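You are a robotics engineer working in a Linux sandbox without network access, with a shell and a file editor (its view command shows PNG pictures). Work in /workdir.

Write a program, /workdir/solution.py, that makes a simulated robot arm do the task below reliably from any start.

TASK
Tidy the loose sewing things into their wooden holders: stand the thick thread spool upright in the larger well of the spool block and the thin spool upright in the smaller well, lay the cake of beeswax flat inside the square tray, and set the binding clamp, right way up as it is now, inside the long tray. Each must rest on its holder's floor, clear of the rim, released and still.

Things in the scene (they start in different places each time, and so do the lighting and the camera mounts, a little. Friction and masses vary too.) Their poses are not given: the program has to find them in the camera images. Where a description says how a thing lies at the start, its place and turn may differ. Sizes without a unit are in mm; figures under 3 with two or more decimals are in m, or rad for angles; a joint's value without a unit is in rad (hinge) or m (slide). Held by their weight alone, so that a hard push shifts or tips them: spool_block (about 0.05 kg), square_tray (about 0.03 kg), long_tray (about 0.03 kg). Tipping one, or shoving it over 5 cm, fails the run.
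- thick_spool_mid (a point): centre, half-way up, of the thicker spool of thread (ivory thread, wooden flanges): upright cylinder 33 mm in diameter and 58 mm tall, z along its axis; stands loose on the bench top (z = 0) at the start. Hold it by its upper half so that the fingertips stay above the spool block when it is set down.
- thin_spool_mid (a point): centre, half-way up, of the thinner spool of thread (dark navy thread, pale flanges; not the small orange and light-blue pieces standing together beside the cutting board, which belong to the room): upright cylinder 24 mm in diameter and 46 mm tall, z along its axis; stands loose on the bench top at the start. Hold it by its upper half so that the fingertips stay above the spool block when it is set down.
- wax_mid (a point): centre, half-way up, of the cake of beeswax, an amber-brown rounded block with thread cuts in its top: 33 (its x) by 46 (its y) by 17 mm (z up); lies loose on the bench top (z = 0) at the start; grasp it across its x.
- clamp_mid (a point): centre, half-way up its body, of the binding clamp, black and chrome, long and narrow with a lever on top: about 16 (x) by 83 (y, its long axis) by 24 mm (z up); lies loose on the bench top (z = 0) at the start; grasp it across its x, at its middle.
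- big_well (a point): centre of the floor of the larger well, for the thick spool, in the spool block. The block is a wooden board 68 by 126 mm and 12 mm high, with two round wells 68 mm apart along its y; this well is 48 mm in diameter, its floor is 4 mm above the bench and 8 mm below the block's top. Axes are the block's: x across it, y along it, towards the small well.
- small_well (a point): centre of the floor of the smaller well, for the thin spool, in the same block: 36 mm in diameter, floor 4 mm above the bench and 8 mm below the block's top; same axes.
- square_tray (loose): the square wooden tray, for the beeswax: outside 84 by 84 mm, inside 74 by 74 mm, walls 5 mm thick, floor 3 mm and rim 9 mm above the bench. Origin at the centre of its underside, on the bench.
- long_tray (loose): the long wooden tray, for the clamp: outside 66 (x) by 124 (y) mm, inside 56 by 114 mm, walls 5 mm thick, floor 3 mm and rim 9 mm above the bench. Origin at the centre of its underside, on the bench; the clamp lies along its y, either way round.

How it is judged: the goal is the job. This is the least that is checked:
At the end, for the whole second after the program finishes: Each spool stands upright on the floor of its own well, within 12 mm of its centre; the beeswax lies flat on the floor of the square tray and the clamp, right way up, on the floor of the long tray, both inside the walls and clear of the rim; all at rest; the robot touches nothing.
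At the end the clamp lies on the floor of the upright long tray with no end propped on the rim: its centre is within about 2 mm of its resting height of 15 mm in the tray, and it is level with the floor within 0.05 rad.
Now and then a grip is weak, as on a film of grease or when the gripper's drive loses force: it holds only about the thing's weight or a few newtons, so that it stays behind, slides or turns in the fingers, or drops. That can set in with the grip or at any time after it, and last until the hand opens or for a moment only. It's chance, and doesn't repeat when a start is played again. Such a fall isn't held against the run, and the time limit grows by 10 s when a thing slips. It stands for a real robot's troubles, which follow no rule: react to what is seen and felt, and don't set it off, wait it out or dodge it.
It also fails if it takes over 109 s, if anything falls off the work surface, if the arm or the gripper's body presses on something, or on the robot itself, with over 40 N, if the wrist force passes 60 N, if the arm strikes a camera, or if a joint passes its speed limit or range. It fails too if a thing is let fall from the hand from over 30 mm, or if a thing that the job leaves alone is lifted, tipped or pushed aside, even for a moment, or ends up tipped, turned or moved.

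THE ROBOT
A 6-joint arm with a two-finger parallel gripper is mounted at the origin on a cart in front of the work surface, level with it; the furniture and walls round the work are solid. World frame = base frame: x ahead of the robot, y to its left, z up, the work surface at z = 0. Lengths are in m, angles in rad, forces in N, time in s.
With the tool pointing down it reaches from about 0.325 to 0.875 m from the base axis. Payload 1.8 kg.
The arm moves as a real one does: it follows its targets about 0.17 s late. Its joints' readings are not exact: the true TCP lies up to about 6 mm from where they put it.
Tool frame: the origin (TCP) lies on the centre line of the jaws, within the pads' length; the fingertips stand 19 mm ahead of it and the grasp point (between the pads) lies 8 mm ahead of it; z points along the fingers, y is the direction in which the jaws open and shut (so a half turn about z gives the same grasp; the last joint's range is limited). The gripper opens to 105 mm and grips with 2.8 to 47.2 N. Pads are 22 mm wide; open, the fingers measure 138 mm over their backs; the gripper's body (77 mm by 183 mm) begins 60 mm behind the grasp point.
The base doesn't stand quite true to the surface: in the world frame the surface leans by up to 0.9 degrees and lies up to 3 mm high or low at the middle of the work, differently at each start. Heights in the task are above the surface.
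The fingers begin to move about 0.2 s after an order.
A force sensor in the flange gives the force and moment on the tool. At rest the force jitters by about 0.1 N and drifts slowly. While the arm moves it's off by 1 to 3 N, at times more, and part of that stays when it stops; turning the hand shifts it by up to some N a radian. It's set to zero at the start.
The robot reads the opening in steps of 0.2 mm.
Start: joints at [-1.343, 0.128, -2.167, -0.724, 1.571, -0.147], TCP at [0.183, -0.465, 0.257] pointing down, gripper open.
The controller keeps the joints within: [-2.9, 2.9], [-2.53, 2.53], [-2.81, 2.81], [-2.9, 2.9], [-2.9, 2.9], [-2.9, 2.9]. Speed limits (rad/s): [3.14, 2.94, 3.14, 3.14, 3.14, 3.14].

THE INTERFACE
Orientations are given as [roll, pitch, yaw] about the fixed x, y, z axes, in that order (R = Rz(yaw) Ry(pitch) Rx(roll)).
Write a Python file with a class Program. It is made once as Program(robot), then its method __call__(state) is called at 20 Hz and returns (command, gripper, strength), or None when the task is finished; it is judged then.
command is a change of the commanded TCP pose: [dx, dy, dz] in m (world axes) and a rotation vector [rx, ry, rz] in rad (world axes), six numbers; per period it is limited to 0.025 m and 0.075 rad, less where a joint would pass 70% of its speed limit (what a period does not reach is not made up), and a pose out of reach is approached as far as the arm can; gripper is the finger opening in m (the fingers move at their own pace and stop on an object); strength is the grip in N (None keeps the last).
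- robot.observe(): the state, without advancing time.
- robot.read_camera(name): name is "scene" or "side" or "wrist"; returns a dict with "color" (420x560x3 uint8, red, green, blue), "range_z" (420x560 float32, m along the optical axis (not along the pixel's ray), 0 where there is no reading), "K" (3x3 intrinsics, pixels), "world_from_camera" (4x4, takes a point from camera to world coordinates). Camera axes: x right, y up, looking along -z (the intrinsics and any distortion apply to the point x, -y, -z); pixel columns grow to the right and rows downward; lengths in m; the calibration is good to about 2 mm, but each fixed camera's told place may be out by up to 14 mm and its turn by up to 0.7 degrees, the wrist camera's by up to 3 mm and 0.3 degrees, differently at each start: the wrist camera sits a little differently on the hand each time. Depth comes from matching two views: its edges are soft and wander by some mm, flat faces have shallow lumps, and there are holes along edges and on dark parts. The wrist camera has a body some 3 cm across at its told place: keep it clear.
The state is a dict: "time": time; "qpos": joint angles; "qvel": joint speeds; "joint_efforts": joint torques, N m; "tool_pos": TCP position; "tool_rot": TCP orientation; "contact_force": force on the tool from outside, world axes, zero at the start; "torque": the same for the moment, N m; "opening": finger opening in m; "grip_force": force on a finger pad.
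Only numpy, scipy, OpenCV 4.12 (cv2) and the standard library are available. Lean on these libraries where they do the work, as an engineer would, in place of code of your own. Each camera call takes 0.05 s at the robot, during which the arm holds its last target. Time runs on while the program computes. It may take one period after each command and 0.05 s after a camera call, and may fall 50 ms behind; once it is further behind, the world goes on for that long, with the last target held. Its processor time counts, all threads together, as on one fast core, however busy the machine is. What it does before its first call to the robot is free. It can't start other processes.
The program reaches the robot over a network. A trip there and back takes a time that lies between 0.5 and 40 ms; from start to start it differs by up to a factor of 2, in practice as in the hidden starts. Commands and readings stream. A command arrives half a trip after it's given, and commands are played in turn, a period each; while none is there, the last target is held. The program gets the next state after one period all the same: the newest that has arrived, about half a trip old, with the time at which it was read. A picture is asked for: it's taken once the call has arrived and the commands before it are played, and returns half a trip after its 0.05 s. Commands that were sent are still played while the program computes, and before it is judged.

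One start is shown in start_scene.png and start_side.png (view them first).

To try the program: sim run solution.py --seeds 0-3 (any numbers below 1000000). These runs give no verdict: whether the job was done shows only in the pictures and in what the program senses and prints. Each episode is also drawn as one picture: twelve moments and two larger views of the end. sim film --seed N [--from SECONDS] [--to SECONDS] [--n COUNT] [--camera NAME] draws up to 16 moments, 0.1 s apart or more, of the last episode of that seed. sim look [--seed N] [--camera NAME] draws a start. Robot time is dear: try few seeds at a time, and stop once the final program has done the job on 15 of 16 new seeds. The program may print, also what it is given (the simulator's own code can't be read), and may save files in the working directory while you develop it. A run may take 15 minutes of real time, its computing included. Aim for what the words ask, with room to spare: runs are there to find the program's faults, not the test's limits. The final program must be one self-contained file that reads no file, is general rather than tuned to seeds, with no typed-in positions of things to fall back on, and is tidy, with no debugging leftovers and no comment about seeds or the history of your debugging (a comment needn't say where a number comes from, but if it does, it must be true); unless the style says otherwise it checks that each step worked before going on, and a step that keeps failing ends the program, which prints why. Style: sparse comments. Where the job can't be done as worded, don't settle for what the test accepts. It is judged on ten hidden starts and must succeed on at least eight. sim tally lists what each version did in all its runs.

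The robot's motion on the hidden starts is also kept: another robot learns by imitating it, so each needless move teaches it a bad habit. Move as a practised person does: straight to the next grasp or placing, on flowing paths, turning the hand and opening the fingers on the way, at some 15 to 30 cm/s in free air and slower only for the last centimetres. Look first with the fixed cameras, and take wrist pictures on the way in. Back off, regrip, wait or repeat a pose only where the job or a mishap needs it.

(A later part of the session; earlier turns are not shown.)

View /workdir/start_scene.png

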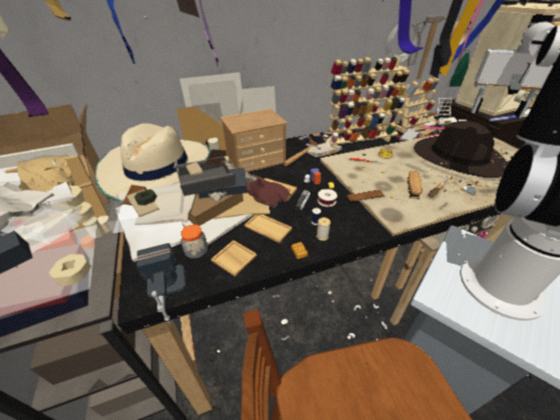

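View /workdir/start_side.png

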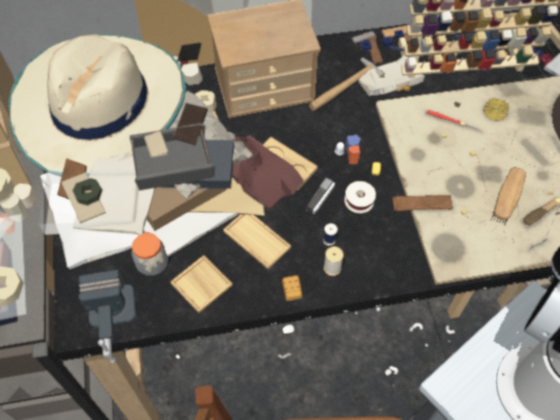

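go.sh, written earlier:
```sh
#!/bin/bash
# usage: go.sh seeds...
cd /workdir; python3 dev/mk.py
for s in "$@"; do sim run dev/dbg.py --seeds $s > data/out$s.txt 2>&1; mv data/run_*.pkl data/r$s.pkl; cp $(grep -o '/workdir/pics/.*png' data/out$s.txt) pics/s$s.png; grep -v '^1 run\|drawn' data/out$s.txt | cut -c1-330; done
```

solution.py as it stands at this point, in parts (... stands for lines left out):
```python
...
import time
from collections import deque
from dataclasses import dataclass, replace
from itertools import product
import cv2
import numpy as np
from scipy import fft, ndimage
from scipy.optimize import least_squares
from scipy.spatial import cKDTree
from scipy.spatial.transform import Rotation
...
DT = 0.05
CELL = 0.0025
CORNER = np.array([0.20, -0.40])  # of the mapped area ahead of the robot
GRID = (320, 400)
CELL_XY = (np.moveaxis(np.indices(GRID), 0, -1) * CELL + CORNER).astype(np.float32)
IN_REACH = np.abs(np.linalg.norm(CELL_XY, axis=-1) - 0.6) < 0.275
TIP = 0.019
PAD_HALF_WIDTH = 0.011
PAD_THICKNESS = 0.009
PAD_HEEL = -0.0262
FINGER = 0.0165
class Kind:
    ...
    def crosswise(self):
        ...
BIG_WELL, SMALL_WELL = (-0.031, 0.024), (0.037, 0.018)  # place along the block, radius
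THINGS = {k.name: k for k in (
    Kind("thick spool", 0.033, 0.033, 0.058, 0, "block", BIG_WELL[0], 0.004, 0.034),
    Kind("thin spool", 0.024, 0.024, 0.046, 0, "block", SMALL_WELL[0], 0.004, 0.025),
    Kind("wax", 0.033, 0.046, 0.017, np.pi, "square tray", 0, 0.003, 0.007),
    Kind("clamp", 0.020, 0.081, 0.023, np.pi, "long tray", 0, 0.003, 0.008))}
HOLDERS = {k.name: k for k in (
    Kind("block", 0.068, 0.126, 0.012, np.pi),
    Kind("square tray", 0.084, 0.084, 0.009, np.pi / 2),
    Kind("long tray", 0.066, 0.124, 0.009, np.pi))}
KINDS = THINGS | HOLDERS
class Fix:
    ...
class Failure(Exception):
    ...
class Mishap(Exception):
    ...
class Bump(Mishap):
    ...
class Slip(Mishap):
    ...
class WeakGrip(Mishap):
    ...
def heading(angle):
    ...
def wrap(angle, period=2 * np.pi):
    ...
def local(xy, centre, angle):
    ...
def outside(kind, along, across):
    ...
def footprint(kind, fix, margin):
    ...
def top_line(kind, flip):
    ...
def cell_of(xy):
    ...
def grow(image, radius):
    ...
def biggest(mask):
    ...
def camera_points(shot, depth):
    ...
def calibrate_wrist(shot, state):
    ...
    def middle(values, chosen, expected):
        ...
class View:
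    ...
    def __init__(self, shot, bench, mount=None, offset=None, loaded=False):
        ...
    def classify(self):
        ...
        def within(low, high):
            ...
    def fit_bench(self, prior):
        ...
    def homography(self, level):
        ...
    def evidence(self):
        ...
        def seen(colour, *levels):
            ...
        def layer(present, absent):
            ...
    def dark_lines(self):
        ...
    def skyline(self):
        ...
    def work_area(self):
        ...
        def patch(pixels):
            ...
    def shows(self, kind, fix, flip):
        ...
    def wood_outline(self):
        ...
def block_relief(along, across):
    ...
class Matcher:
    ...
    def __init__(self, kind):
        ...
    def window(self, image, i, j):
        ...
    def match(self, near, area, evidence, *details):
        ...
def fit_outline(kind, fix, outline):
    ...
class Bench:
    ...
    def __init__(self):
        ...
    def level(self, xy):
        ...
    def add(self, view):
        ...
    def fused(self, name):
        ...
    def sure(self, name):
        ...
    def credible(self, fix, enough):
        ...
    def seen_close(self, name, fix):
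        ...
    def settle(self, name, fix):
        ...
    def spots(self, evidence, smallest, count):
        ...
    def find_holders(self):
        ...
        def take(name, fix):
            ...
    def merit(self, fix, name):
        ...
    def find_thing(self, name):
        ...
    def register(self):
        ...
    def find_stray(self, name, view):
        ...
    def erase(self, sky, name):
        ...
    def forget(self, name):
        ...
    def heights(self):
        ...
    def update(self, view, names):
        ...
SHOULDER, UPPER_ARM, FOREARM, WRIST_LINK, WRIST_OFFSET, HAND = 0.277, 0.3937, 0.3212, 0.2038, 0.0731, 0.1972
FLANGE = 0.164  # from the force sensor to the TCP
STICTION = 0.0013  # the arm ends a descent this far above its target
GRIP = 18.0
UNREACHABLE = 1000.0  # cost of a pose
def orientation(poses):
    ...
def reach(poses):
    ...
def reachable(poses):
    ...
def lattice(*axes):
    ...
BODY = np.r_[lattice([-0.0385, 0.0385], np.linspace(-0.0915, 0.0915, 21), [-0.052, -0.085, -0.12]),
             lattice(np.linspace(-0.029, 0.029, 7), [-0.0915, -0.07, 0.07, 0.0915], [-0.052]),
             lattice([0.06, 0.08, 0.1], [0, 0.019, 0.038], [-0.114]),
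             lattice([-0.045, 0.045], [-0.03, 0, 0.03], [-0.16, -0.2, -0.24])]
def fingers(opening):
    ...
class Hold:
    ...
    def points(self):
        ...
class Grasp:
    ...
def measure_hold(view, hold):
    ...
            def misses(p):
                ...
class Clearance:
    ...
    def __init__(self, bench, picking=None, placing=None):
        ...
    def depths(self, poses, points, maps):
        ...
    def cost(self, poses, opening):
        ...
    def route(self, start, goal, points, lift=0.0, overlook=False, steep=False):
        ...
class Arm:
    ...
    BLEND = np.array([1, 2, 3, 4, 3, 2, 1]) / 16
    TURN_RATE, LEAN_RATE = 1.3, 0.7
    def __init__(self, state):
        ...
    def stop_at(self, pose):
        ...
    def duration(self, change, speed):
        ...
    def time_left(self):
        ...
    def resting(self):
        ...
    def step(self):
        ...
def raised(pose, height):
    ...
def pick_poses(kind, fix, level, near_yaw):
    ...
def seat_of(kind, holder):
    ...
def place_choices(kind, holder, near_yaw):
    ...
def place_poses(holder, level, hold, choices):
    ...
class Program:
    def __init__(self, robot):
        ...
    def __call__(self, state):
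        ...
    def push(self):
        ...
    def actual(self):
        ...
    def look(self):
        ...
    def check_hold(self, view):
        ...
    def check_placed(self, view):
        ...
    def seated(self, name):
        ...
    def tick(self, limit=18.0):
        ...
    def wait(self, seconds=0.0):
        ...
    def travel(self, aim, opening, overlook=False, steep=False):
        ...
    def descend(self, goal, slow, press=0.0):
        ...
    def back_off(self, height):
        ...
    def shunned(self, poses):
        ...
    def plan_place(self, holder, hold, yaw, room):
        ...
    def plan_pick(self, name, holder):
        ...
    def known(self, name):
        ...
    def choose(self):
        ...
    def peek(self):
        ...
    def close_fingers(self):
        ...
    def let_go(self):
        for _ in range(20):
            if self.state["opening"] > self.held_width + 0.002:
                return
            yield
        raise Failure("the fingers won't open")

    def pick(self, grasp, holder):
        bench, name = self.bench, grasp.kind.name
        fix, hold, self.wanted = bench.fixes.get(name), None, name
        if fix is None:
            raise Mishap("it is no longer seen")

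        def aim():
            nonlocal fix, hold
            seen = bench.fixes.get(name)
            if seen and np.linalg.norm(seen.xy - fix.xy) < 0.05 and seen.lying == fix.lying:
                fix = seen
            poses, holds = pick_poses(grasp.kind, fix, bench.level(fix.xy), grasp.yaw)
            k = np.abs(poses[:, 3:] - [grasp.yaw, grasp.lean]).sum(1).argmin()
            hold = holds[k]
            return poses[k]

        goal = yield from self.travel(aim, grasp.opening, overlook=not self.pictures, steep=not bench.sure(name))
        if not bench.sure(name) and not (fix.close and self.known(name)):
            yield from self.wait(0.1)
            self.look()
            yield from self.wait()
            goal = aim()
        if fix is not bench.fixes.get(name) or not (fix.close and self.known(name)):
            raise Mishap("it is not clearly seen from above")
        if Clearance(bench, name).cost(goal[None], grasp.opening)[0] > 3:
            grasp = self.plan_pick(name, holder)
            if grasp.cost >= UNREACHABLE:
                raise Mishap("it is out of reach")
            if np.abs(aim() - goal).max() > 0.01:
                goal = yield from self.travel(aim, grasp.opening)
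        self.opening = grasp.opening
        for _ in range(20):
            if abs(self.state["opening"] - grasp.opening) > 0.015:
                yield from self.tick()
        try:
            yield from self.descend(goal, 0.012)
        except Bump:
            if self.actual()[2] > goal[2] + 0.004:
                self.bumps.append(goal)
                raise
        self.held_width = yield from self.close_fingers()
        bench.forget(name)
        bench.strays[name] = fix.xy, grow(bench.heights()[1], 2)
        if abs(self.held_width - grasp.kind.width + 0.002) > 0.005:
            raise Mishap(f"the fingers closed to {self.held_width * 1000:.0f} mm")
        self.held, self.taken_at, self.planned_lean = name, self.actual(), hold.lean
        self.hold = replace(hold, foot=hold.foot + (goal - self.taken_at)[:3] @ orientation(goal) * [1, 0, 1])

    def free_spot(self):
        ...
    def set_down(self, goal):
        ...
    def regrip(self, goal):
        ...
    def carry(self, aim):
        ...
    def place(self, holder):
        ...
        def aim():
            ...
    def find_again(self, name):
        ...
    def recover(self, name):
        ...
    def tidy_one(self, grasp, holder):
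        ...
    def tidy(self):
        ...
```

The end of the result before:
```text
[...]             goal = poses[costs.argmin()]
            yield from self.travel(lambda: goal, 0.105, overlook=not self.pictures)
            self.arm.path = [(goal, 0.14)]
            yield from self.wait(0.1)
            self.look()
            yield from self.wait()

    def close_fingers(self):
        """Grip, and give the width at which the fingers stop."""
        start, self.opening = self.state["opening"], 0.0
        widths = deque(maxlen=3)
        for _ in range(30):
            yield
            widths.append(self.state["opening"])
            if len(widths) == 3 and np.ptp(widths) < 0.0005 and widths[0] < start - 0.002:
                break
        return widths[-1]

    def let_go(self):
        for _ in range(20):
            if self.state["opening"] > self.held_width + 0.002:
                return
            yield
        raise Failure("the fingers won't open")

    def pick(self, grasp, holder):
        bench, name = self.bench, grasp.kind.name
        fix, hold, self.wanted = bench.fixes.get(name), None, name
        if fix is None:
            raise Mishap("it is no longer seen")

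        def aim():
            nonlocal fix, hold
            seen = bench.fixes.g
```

```bash
cd /workdir && grep -n "def pick(self" solution.py; sed -n '1130,1400p' solution.py; cat dev/trk.py dev/mk.py dev/go.sh
```

```text
1155:    def pick(self, grasp, holder):
            goal = poses[costs.argmin()]
            yield from self.travel(lambda: goal, 0.105, overlook=not self.pictures)
            self.arm.path = [(goal, 0.14)]
            yield from self.wait(0.1)
            self.look()
            yield from self.wait()

    def close_fingers(self):
        """Grip, and give the width at which the fingers stop."""
        start, self.opening = self.state["opening"], 0.0
        widths = deque(maxlen=3)
        for _ in range(30):
            yield
            widths.append(self.state["opening"])
            if len(widths) == 3 and np.ptp(widths) < 0.0005 and widths[0] < start - 0.002:
                break
        return widths[-1]

    def let_go(self):
        for _ in range(20):
            if self.state["opening"] > self.held_width + 0.002:
                return
            yield
        raise Failure("the fingers won't open")

    def pick(self, grasp, holder):
        bench, name = self.bench, grasp.kind.name
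        fix, hold, self.wanted = bench.fixes.get(name), None, name
        if fix is None:
            raise Mishap("it is no longer seen")

        def aim():
            nonlocal fix, hold
            seen = bench.fixes.get(name)
            if seen and np.linalg.norm(seen.xy - fix.xy) < 0.05 and seen.lying == fix.lying:
                fix = seen
            poses, holds = pick_poses(grasp.kind, fix, bench.level(fix.xy), grasp.yaw)
            k = np.abs(poses[:, 3:] - [grasp.yaw, grasp.lean]).sum(1).argmin()
            hold = holds[k]
            return poses[k]

        goal = yield from self.travel(aim, grasp.opening, overlook=not self.pictures, steep=not bench.sure(name))
        if not bench.sure(name) and not (fix.close and self.known(name)):
            yield from self.wait(0.1)
            self.look()
            yield from self.wait()
            goal = aim()
        if fix is not bench.fixes.get(name) or not (fix.close and self.known(name)):
            raise Mishap("it is not clearly seen from above")
        if Clearance(bench, name).cost(goal[None], grasp.opening)[0] > 3:
            grasp = self.plan_pick(name, holder)
            if grasp.cost >= UNREACHABLE:
                raise Mishap("it is out of reach")
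            if np.abs(aim() - goal).max() > 0.01:
                goal = yield from self.travel(aim, grasp.opening)
        self.opening = grasp.opening
        for _ in range(20):
            if abs(self.state["opening"] - grasp.opening) > 0.015:
                yield from self.tick()
        try:
            yield from self.descend(goal, 0.012)
        except Bump:
            if self.actual()[2] > goal[2] + 0.004:
                self.bumps.append(goal)
                raise
        self.held_width = yield from self.close_fingers()
        bench.forget(name)
        bench.strays[name] = fix.xy, grow(bench.heights()[1], 2)
        if abs(self.held_width - grasp.kind.width + 0.002) > 0.005:
            raise Mishap(f"the fingers closed to {self.held_width * 1000:.0f} mm")
        self.held, self.taken_at, self.planned_lean = name, self.actual(), hold.lean
        self.hold = replace(hold, foot=hold.foot + (goal - self.taken_at)[:3] @ orientation(goal) * [1, 0, 1])

    def free_spot(self):
        """The nearest pose that sets the held thing down on the bare bench, if there is one."""
        bench, lead, room, load = self.bench, self.arm.lead, Clearance(self.bench), self.hold.points()
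        steps = lattice(*[np.linspace(-0.06, 0.06, 9)] * 2, [0], [0], [0])
        poses = lead + steps
        poses[:, 2] = bench.level(poses[:, :2]) - (load @ orientation(lead)[2]).min()
        free = room.depths(poses, load, room.rings[1:2])[0] < 0.005
        free &= (~grow(~bench.area | bench.cover | bench.unseen, 12))[cell_of(poses[:, :2])]
        cost = 100 * ~free + room.cost(poses, self.held_width + 0.014) + 30 * np.linalg.norm(steps, axis=1)
        return poses[cost.argmin()] if cost.min() < 4 else None

    def set_down(self, goal):
        """Lower the held thing until it stands on the bench, and open the fingers."""
        name, lead = self.held, self.arm.lead
        if np.linalg.norm(self.actual()[:2] - goal[:2]) < 0.008 and self.actual()[2] < goal[2] + 0.02:
            self.arm.stop_at(self.actual())
        elif np.linalg.norm(lead[:2] - goal[:2]) < 0.09:
            self.arm.path = [(np.r_[goal[:2], lead[2], goal[3:]], 0.2)]
        else:
            self.arm.path = Clearance(self.bench).route(lead, goal, np.r_[self.hold.points(), fingers(self.held_width)])
        while self.arm.path:
            yield from self.tick()
        try:
            yield from self.descend(goal, 0.012)
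        except Bump:
            if self.actual()[2] > goal[2] + 0.025:
                raise Failure(f"the {name} can't be set down")
        self.held, self.opening = None, min(self.held_width + 0.014, 0.105)
        self.bench.strays[name] = goal[:2], self.bench.strays[name][1]
        yield from self.let_go()
        self.wrenches.clear()

    def regrip(self, goal):
        """Set the thing down before it falls, and take hold of it anew."""
        name = self.held
        yield from self.set_down(goal)
        yield from self.descend(goal, 0.012)
        if abs((yield from self.close_fingers()) - self.held_width) > 0.003:
            raise Mishap("it has shifted between the fingers")
        self.held, self.taken_at = name, self.actual()

    def carry(self, aim):
        """Bring the held thing to above its seat."""
        holder = self.hold.kind.holder
        regrips = 3
        while True:
            self.minding_grip = regrips > 0
            try:
                goal = yield from self.travel(aim, self.held_width, steep=not self.bench.sure(holder))
                break
            except WeakGrip as weak:
                print(f"The {self.held}: {weak}.")
            self.minding_grip = False
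            if np.linalg.norm(self.actual()[:2] - self.taken_at[:2]) < 0.008:
                spot = self.taken_at
            else:
                spot = self.free_spot() if np.linalg.norm(aim()[:2] - self.arm.lead[:2]) > 0.07 else None
            regrips = 0 if spot is None else regrips - 1
            if spot is not None:
                yield from self.regrip(spot)
        self.minding_grip = False
        if not self.bench.sure(holder):
            while self.peeks and not self.bench.sure(holder):
                yield from self.peek()
            if holder not in self.bench.fixes:
                raise Failure(f"can't find the {holder}")
            goal = yield from self.travel(aim, self.held_width)
        return goal

    def place(self, holder):
        bench, name, kind = self.bench, self.held, self.hold.kind
        nudge, choice, self.wanted = np.zeros(5), None, "holders"

        def aim():
            nonlocal holder, choice
            if self.known(kind.holder):
                holder = bench.fixes[kind.holder]
            room = Clearance(bench, placing=(kind.holder, holder))
            choices, cost = self.plan_place(holder, self.hold, self.arm.lead[3] if choice is None else choice[0], room)
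            cost += 0.4 * np.abs(choices[:, 0] - self.arm.lead[3])
            if choice is not None:
                cost[np.abs(choices - choice).sum(1).argmin()] -= 0.6
            if cost.min() > UNREACHABLE - 1:
                raise Mishap("its seat is out of reach with this grip")
            choice = choices[cost.argmin()]
            return place_poses(holder, bench.level(holder.xy), self.hold, choice[None])[0] + nudge

        for _ in range(5):
            goal = yield from self.carry(aim)
            hold = self.hold
            try:
                yield from self.descend(goal, 0.014, press=0.0005)
                break
            except Bump as bump:
                gap, force, moment = self.actual()[2] - goal[2], bump.wrench[:3], bump.wrench[3:]
            if gap < 0.004:
                break
            print(f"The {name} was stopped {gap * 1000:.0f} mm above its seat.")
            lever = orientation(goal) @ (hold.foot + [0, 0, FLANGE])
            touch = (lever[2] * force[:2] + [-moment[1], moment[0]]) / max(force[2], 1) - lever[:2]
            yield from self.back_off(0.03)
            yield from self.wait()
            self.look()
            if np.linalg.norm(self.hold.foot - hold.foot) > gap / 2:
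                continue
            if gap < 0.012 and np.linalg.norm(touch) < max(kind.length, kind.width) / 2 + 0.012:
                nudge[:2] -= (0.008 if kind.period else 0.005) * touch / np.linalg.norm(touch)
            else:
                self.bumps.append(goal)
        else:
            raise Failure(f"the {name} won't go down into the {kind.holder}")
        self.held, self.opening = None, self.held_width + (0.007 if kind.period else 0.014)
        self.unchecked = hold, grow(bench.heights()[1], 2)
        bench.placed[name] = Fix((goal[:3] + orientation(goal) @ hold.foot)[:2], goal[3] - kind.turn, base=kind.floor)
        self.todo.remove(name)

    def find_again(self, name):
        """Look down on the place where a thing got loose, from higher up if need be."""
        bench, arm, self.wanted = self.bench, self.arm, name
        last = bench.strays[name][0]
        for xy, height in ((last, 0.08), (last, 0.23), (CELL_XY[bench.area].mean(0), 0.29)):
            goal = np.r_[xy, height, arm.lead[3], 0]
            arm.path = Clearance(bench).route(arm.lead, goal, fingers(0.105), lift=0.09)
            yield from self.wait(0.1)
            self.look()
            yield from self.wait()
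            if bench.sure(name):
                break
            self.opening = 0.105
        if bench.sure(name) and self.seated(name):
            bench.placed[name] = bench.fixes[name]
            self.todo.remove(name)

    def recover(self, name):
        """Get the hand empty and clear, and find the thing again if it has been touched."""
        self.minding_grip = False
        if self.held and self.state["opening"] > self.held_width - 0.005:
            yield from self.back_off(0.015)
            spot = self.free_spot()
            try:
                yield from self.set_down(self.taken_at if spot is None else spot)
            except Slip:
                pass
        if self.held:
            self.bench.strays[name] = self.actual()[:2], self.bench.strays[name][1]
            self.arm.stop_at(self.arm.commanded)
            self.held = None
        touched = name in self.bench.strays and name not in self.bench.fixes
        if touched:
            self.opening = min(max(self.held_width, THINGS[name].width) + 0.018, 0.105)
            if self.state["grip_force"] > 1 and self.state["opening"] > 0.005:
                self.held_width = self.state["opening"]
                yield from self.let_go()
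        yield from self.back_off(0.04)
        if touched:
            yield from self.find_again(name)

    def tidy_one(self, grasp, holder):
        name = grasp.kind.name
        try:
            yield from self.pick(grasp, holder)
            yield from self.place(holder)
        except Mishap as mishap:
            print(f"The {name}: {mishap}.")
            self.mishaps[name] += 1
            if self.mishaps[name] > 4:
                raise Failure(f"too many mishaps with the {name}")
            yield from self.recover(name)

    def tidy(self):
        self.mount, self.offset = calibrate_wrist(self.robot.read_camera("wrist"), self.state)
        view = View(self.robot.read_camera("side"), np.zeros(3))
        for _ in self.bench.update(view, [*THINGS, "holders"]):
            pass
        while self.todo or self.unchecked:
            grasp, holder = yield from self.choose()
            if self.unchecked:
                yield from self.let_go()
            if grasp:
                yield from self.tidy_one(grasp, holder)
            elif self.todo and self.peeks:
                yield from self.peek()
            elif self.unchecked:
                self.arm.path = [(raised(self.arm.lead, 0.07), 0.18)]
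                yield from self.wait(0.1)
                self.look()
                yield from self.wait()
            else:
                missing = {n for name in self.todo for n in (name, THINGS[name].holder) if n not in self.bench.fixes}
                raise Failure(f"can't find the {' or the '.join(missing)}" if missing else
                              f"can't reach the {' or the '.join(self.todo)}")
import sys,pickle,glob,re,numpy as np
np.set_printoptions(precision=1,suppress=True,linewidth=200)
R={0:[],1:[]}
for s in sys.argv[1:]:
    p,l=pickle.load(open('../data/r%s.pkl'%s,'rb'));T=np.array([x[0]['time'] for x in l]);P=np.array([x[0]['tool_pos'] for x in l])
    for m in re.finditer(r'([\d.]+)  down \[(.*)\]',open('../data/out%s.txt'%s).read()):
        t=float(m[1]);g=np.array(m[2].split(),float);i=np.searchsorted(T,t);held=l[min(i+2,len(l)-1)][3] is not None
        if P[i,2]<g[2]+.03: continue
        row=[]
        for h in (.03,.022,.015,.009,.003):
            j=i+np.argmax(P[i:i+60,2]<g[2]+h);row.append(np.linalg.norm(P[j,:2]-g[:2])*1000)
        R[held].append(row)
        if row[3]>3.5 or row[1]>5.5: print(s,t,held,np.array(row))
for k in R: a=np.array(R[k]);print(k,len(a),np.median(a,0),np.percentile(a,90,0),a.max(0))
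# builds a logging copy of the solution
import os
s=open('/workdir/solution.py').read()+'\nFAULTS=%s\n'%os.environ.get('FAULTS','{}')
open('/workdir/dev/dbg.py','w').write(s+'''

import pickle, os, traceback
np.set_printoptions(precision=4,suppress=True,linewidth=200)
_P=Program; _mh=measure_hold; _shows=View.shows
def measure_hold(view,hold):
    t=time.process_time();h=_mh(view,hold)
    print('    hold',hold.foot[::2]*1000,'->',h and (np.round(h.foot[::2]*1000,1),round(float(h.lean),3),h.flip),int(1000*(time.process_time()-t)),'ms');return h
def _s(self,*a):
    r=_shows(self,*a);print('    shows',r);return r
View.shows=_s
class Rec:
    def __init__(s,r,p): s.r=r;s.p=p
    def read_camera(s,n):
        c=s.r.read_camera(n);s.p.pics.append(dict(c,name=n,st=s.p.state,held=s.p.held,tag='%.1f'%s.p.state['time'],todo=list(s.p.todo)));return c
class Program(_P):
    def __init__(s,r):
        s.pics=[];s.log=[];super().__init__(Rec(r,s))
    def fx(s): return ' | '.join('%s %.0f,%.0f,%.0f s%.2f d%.1f%s%s'%(n[:5],*(f.xy*1000),np.degrees(f.angle),f.score,f.doubt*1000,'*' if s.bench.sure(n) else '',' b%.0f L%d'%(f.base*1000,f.lying) if f.base or f.lying else '') for n,f in sorted(s.bench.fixes.items()))
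    def pick(s,g,*a):
        if g.kind.name in s.bench.strays: pickle.dump((s.pics,s.log),open('/workdir/data/run_%d.pkl'%os.getpid(),'wb'))
        print('%.1f pick'%s.state['time'],g.kind.name,'X' if g.kind.turn else '',np.round([g.cost,g.yaw,g.lean,g.opening],3),s.fx() if not s.pictures or g.kind.name in s.bench.strays else '');yield from super().pick(g,*a)
        print('%.1f  held'%s.state['time'],s.held_width,round(s.state['grip_force'],1))
    def peek(s):
        print('%.1f peek'%s.state['time'],s.fx());yield from super().peek();print('   at',s.arm.lead,s.state['qpos'].round(2))
    def descend(s,goal,*a,**k):
        print('%.1f  down'%s.state['time'],goal);yield from super().descend(goal,*a,**k)
    def check_placed(s,view):
        hold,before=s.unchecked;name=hold.kind.name;b=s.bench;old=b.strays.get(name);b.strays[name]=(b.placed[name].xy,before);k=THINGS[name]
        if b.find_stray(name,view):
            f=b.fixes.pop(name);h=b.fixes[k.holder];print('    sits',np.round(np.array(local(f.xy,seat_of(k,h),h.angle))*1000,1),'base',round(f.base*1000,1),f.lying)
        super().check_placed(view)
    def let_go(s):
        yield from super().let_go();print('%.1f  released, push'%s.state['time'],s.push()[:3].round(1))
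    def __call__(s,st):
        t=time.process_time()
        try: c=super().__call__(st)
        except Exception: print(traceback.format_exc());c=None
        if c is not None:
            if s.held and s.held in FAULTS and np.linalg.norm(st['tool_pos'][:2]-s.taken_at[:2])>FAULTS[s.held][1]:
                s.fault=[FAULTS.pop(s.held)[0],st['time'],s.held_width];print('%.1f  FAULT'%st['time'],s.fault[0],st['tool_pos'])
            f=getattr(s,'fault',None)
            if f and f[0]=='drop':
                if st['time']<f[1]+.14: c=(c[0],f[2]+.008,c[2])
                else: s.fault=None
            if f and f[0]=='weak':
                if s.opening==0: c=(c[0],c[1],3.)
                else: s.fault=None
        s.log.append((st,s.arm.commanded.copy(),s.opening,s.held,time.process_time()-t))
        if c is None:
            print('end %.1f'%st['time'],s.fx())
            pickle.dump((s.pics,s.log),open('/workdir/data/run_%d.pkl'%os.getpid(),'wb'))
        return c
''')
#!/bin/bash
# usage: go.sh seeds...
cd /workdir; python3 dev/mk.py
for s in "$@"; do sim run dev/dbg.py --seeds $s > data/out$s.txt 2>&1; mv data/run_*.pkl data/r$s.pkl; cp $(grep -o '/workdir/pics/.*png' data/out$s.txt) pics/s$s.png; grep -v '^1 run\|drawn' data/out$s.txt | cut -c1-330; done
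```

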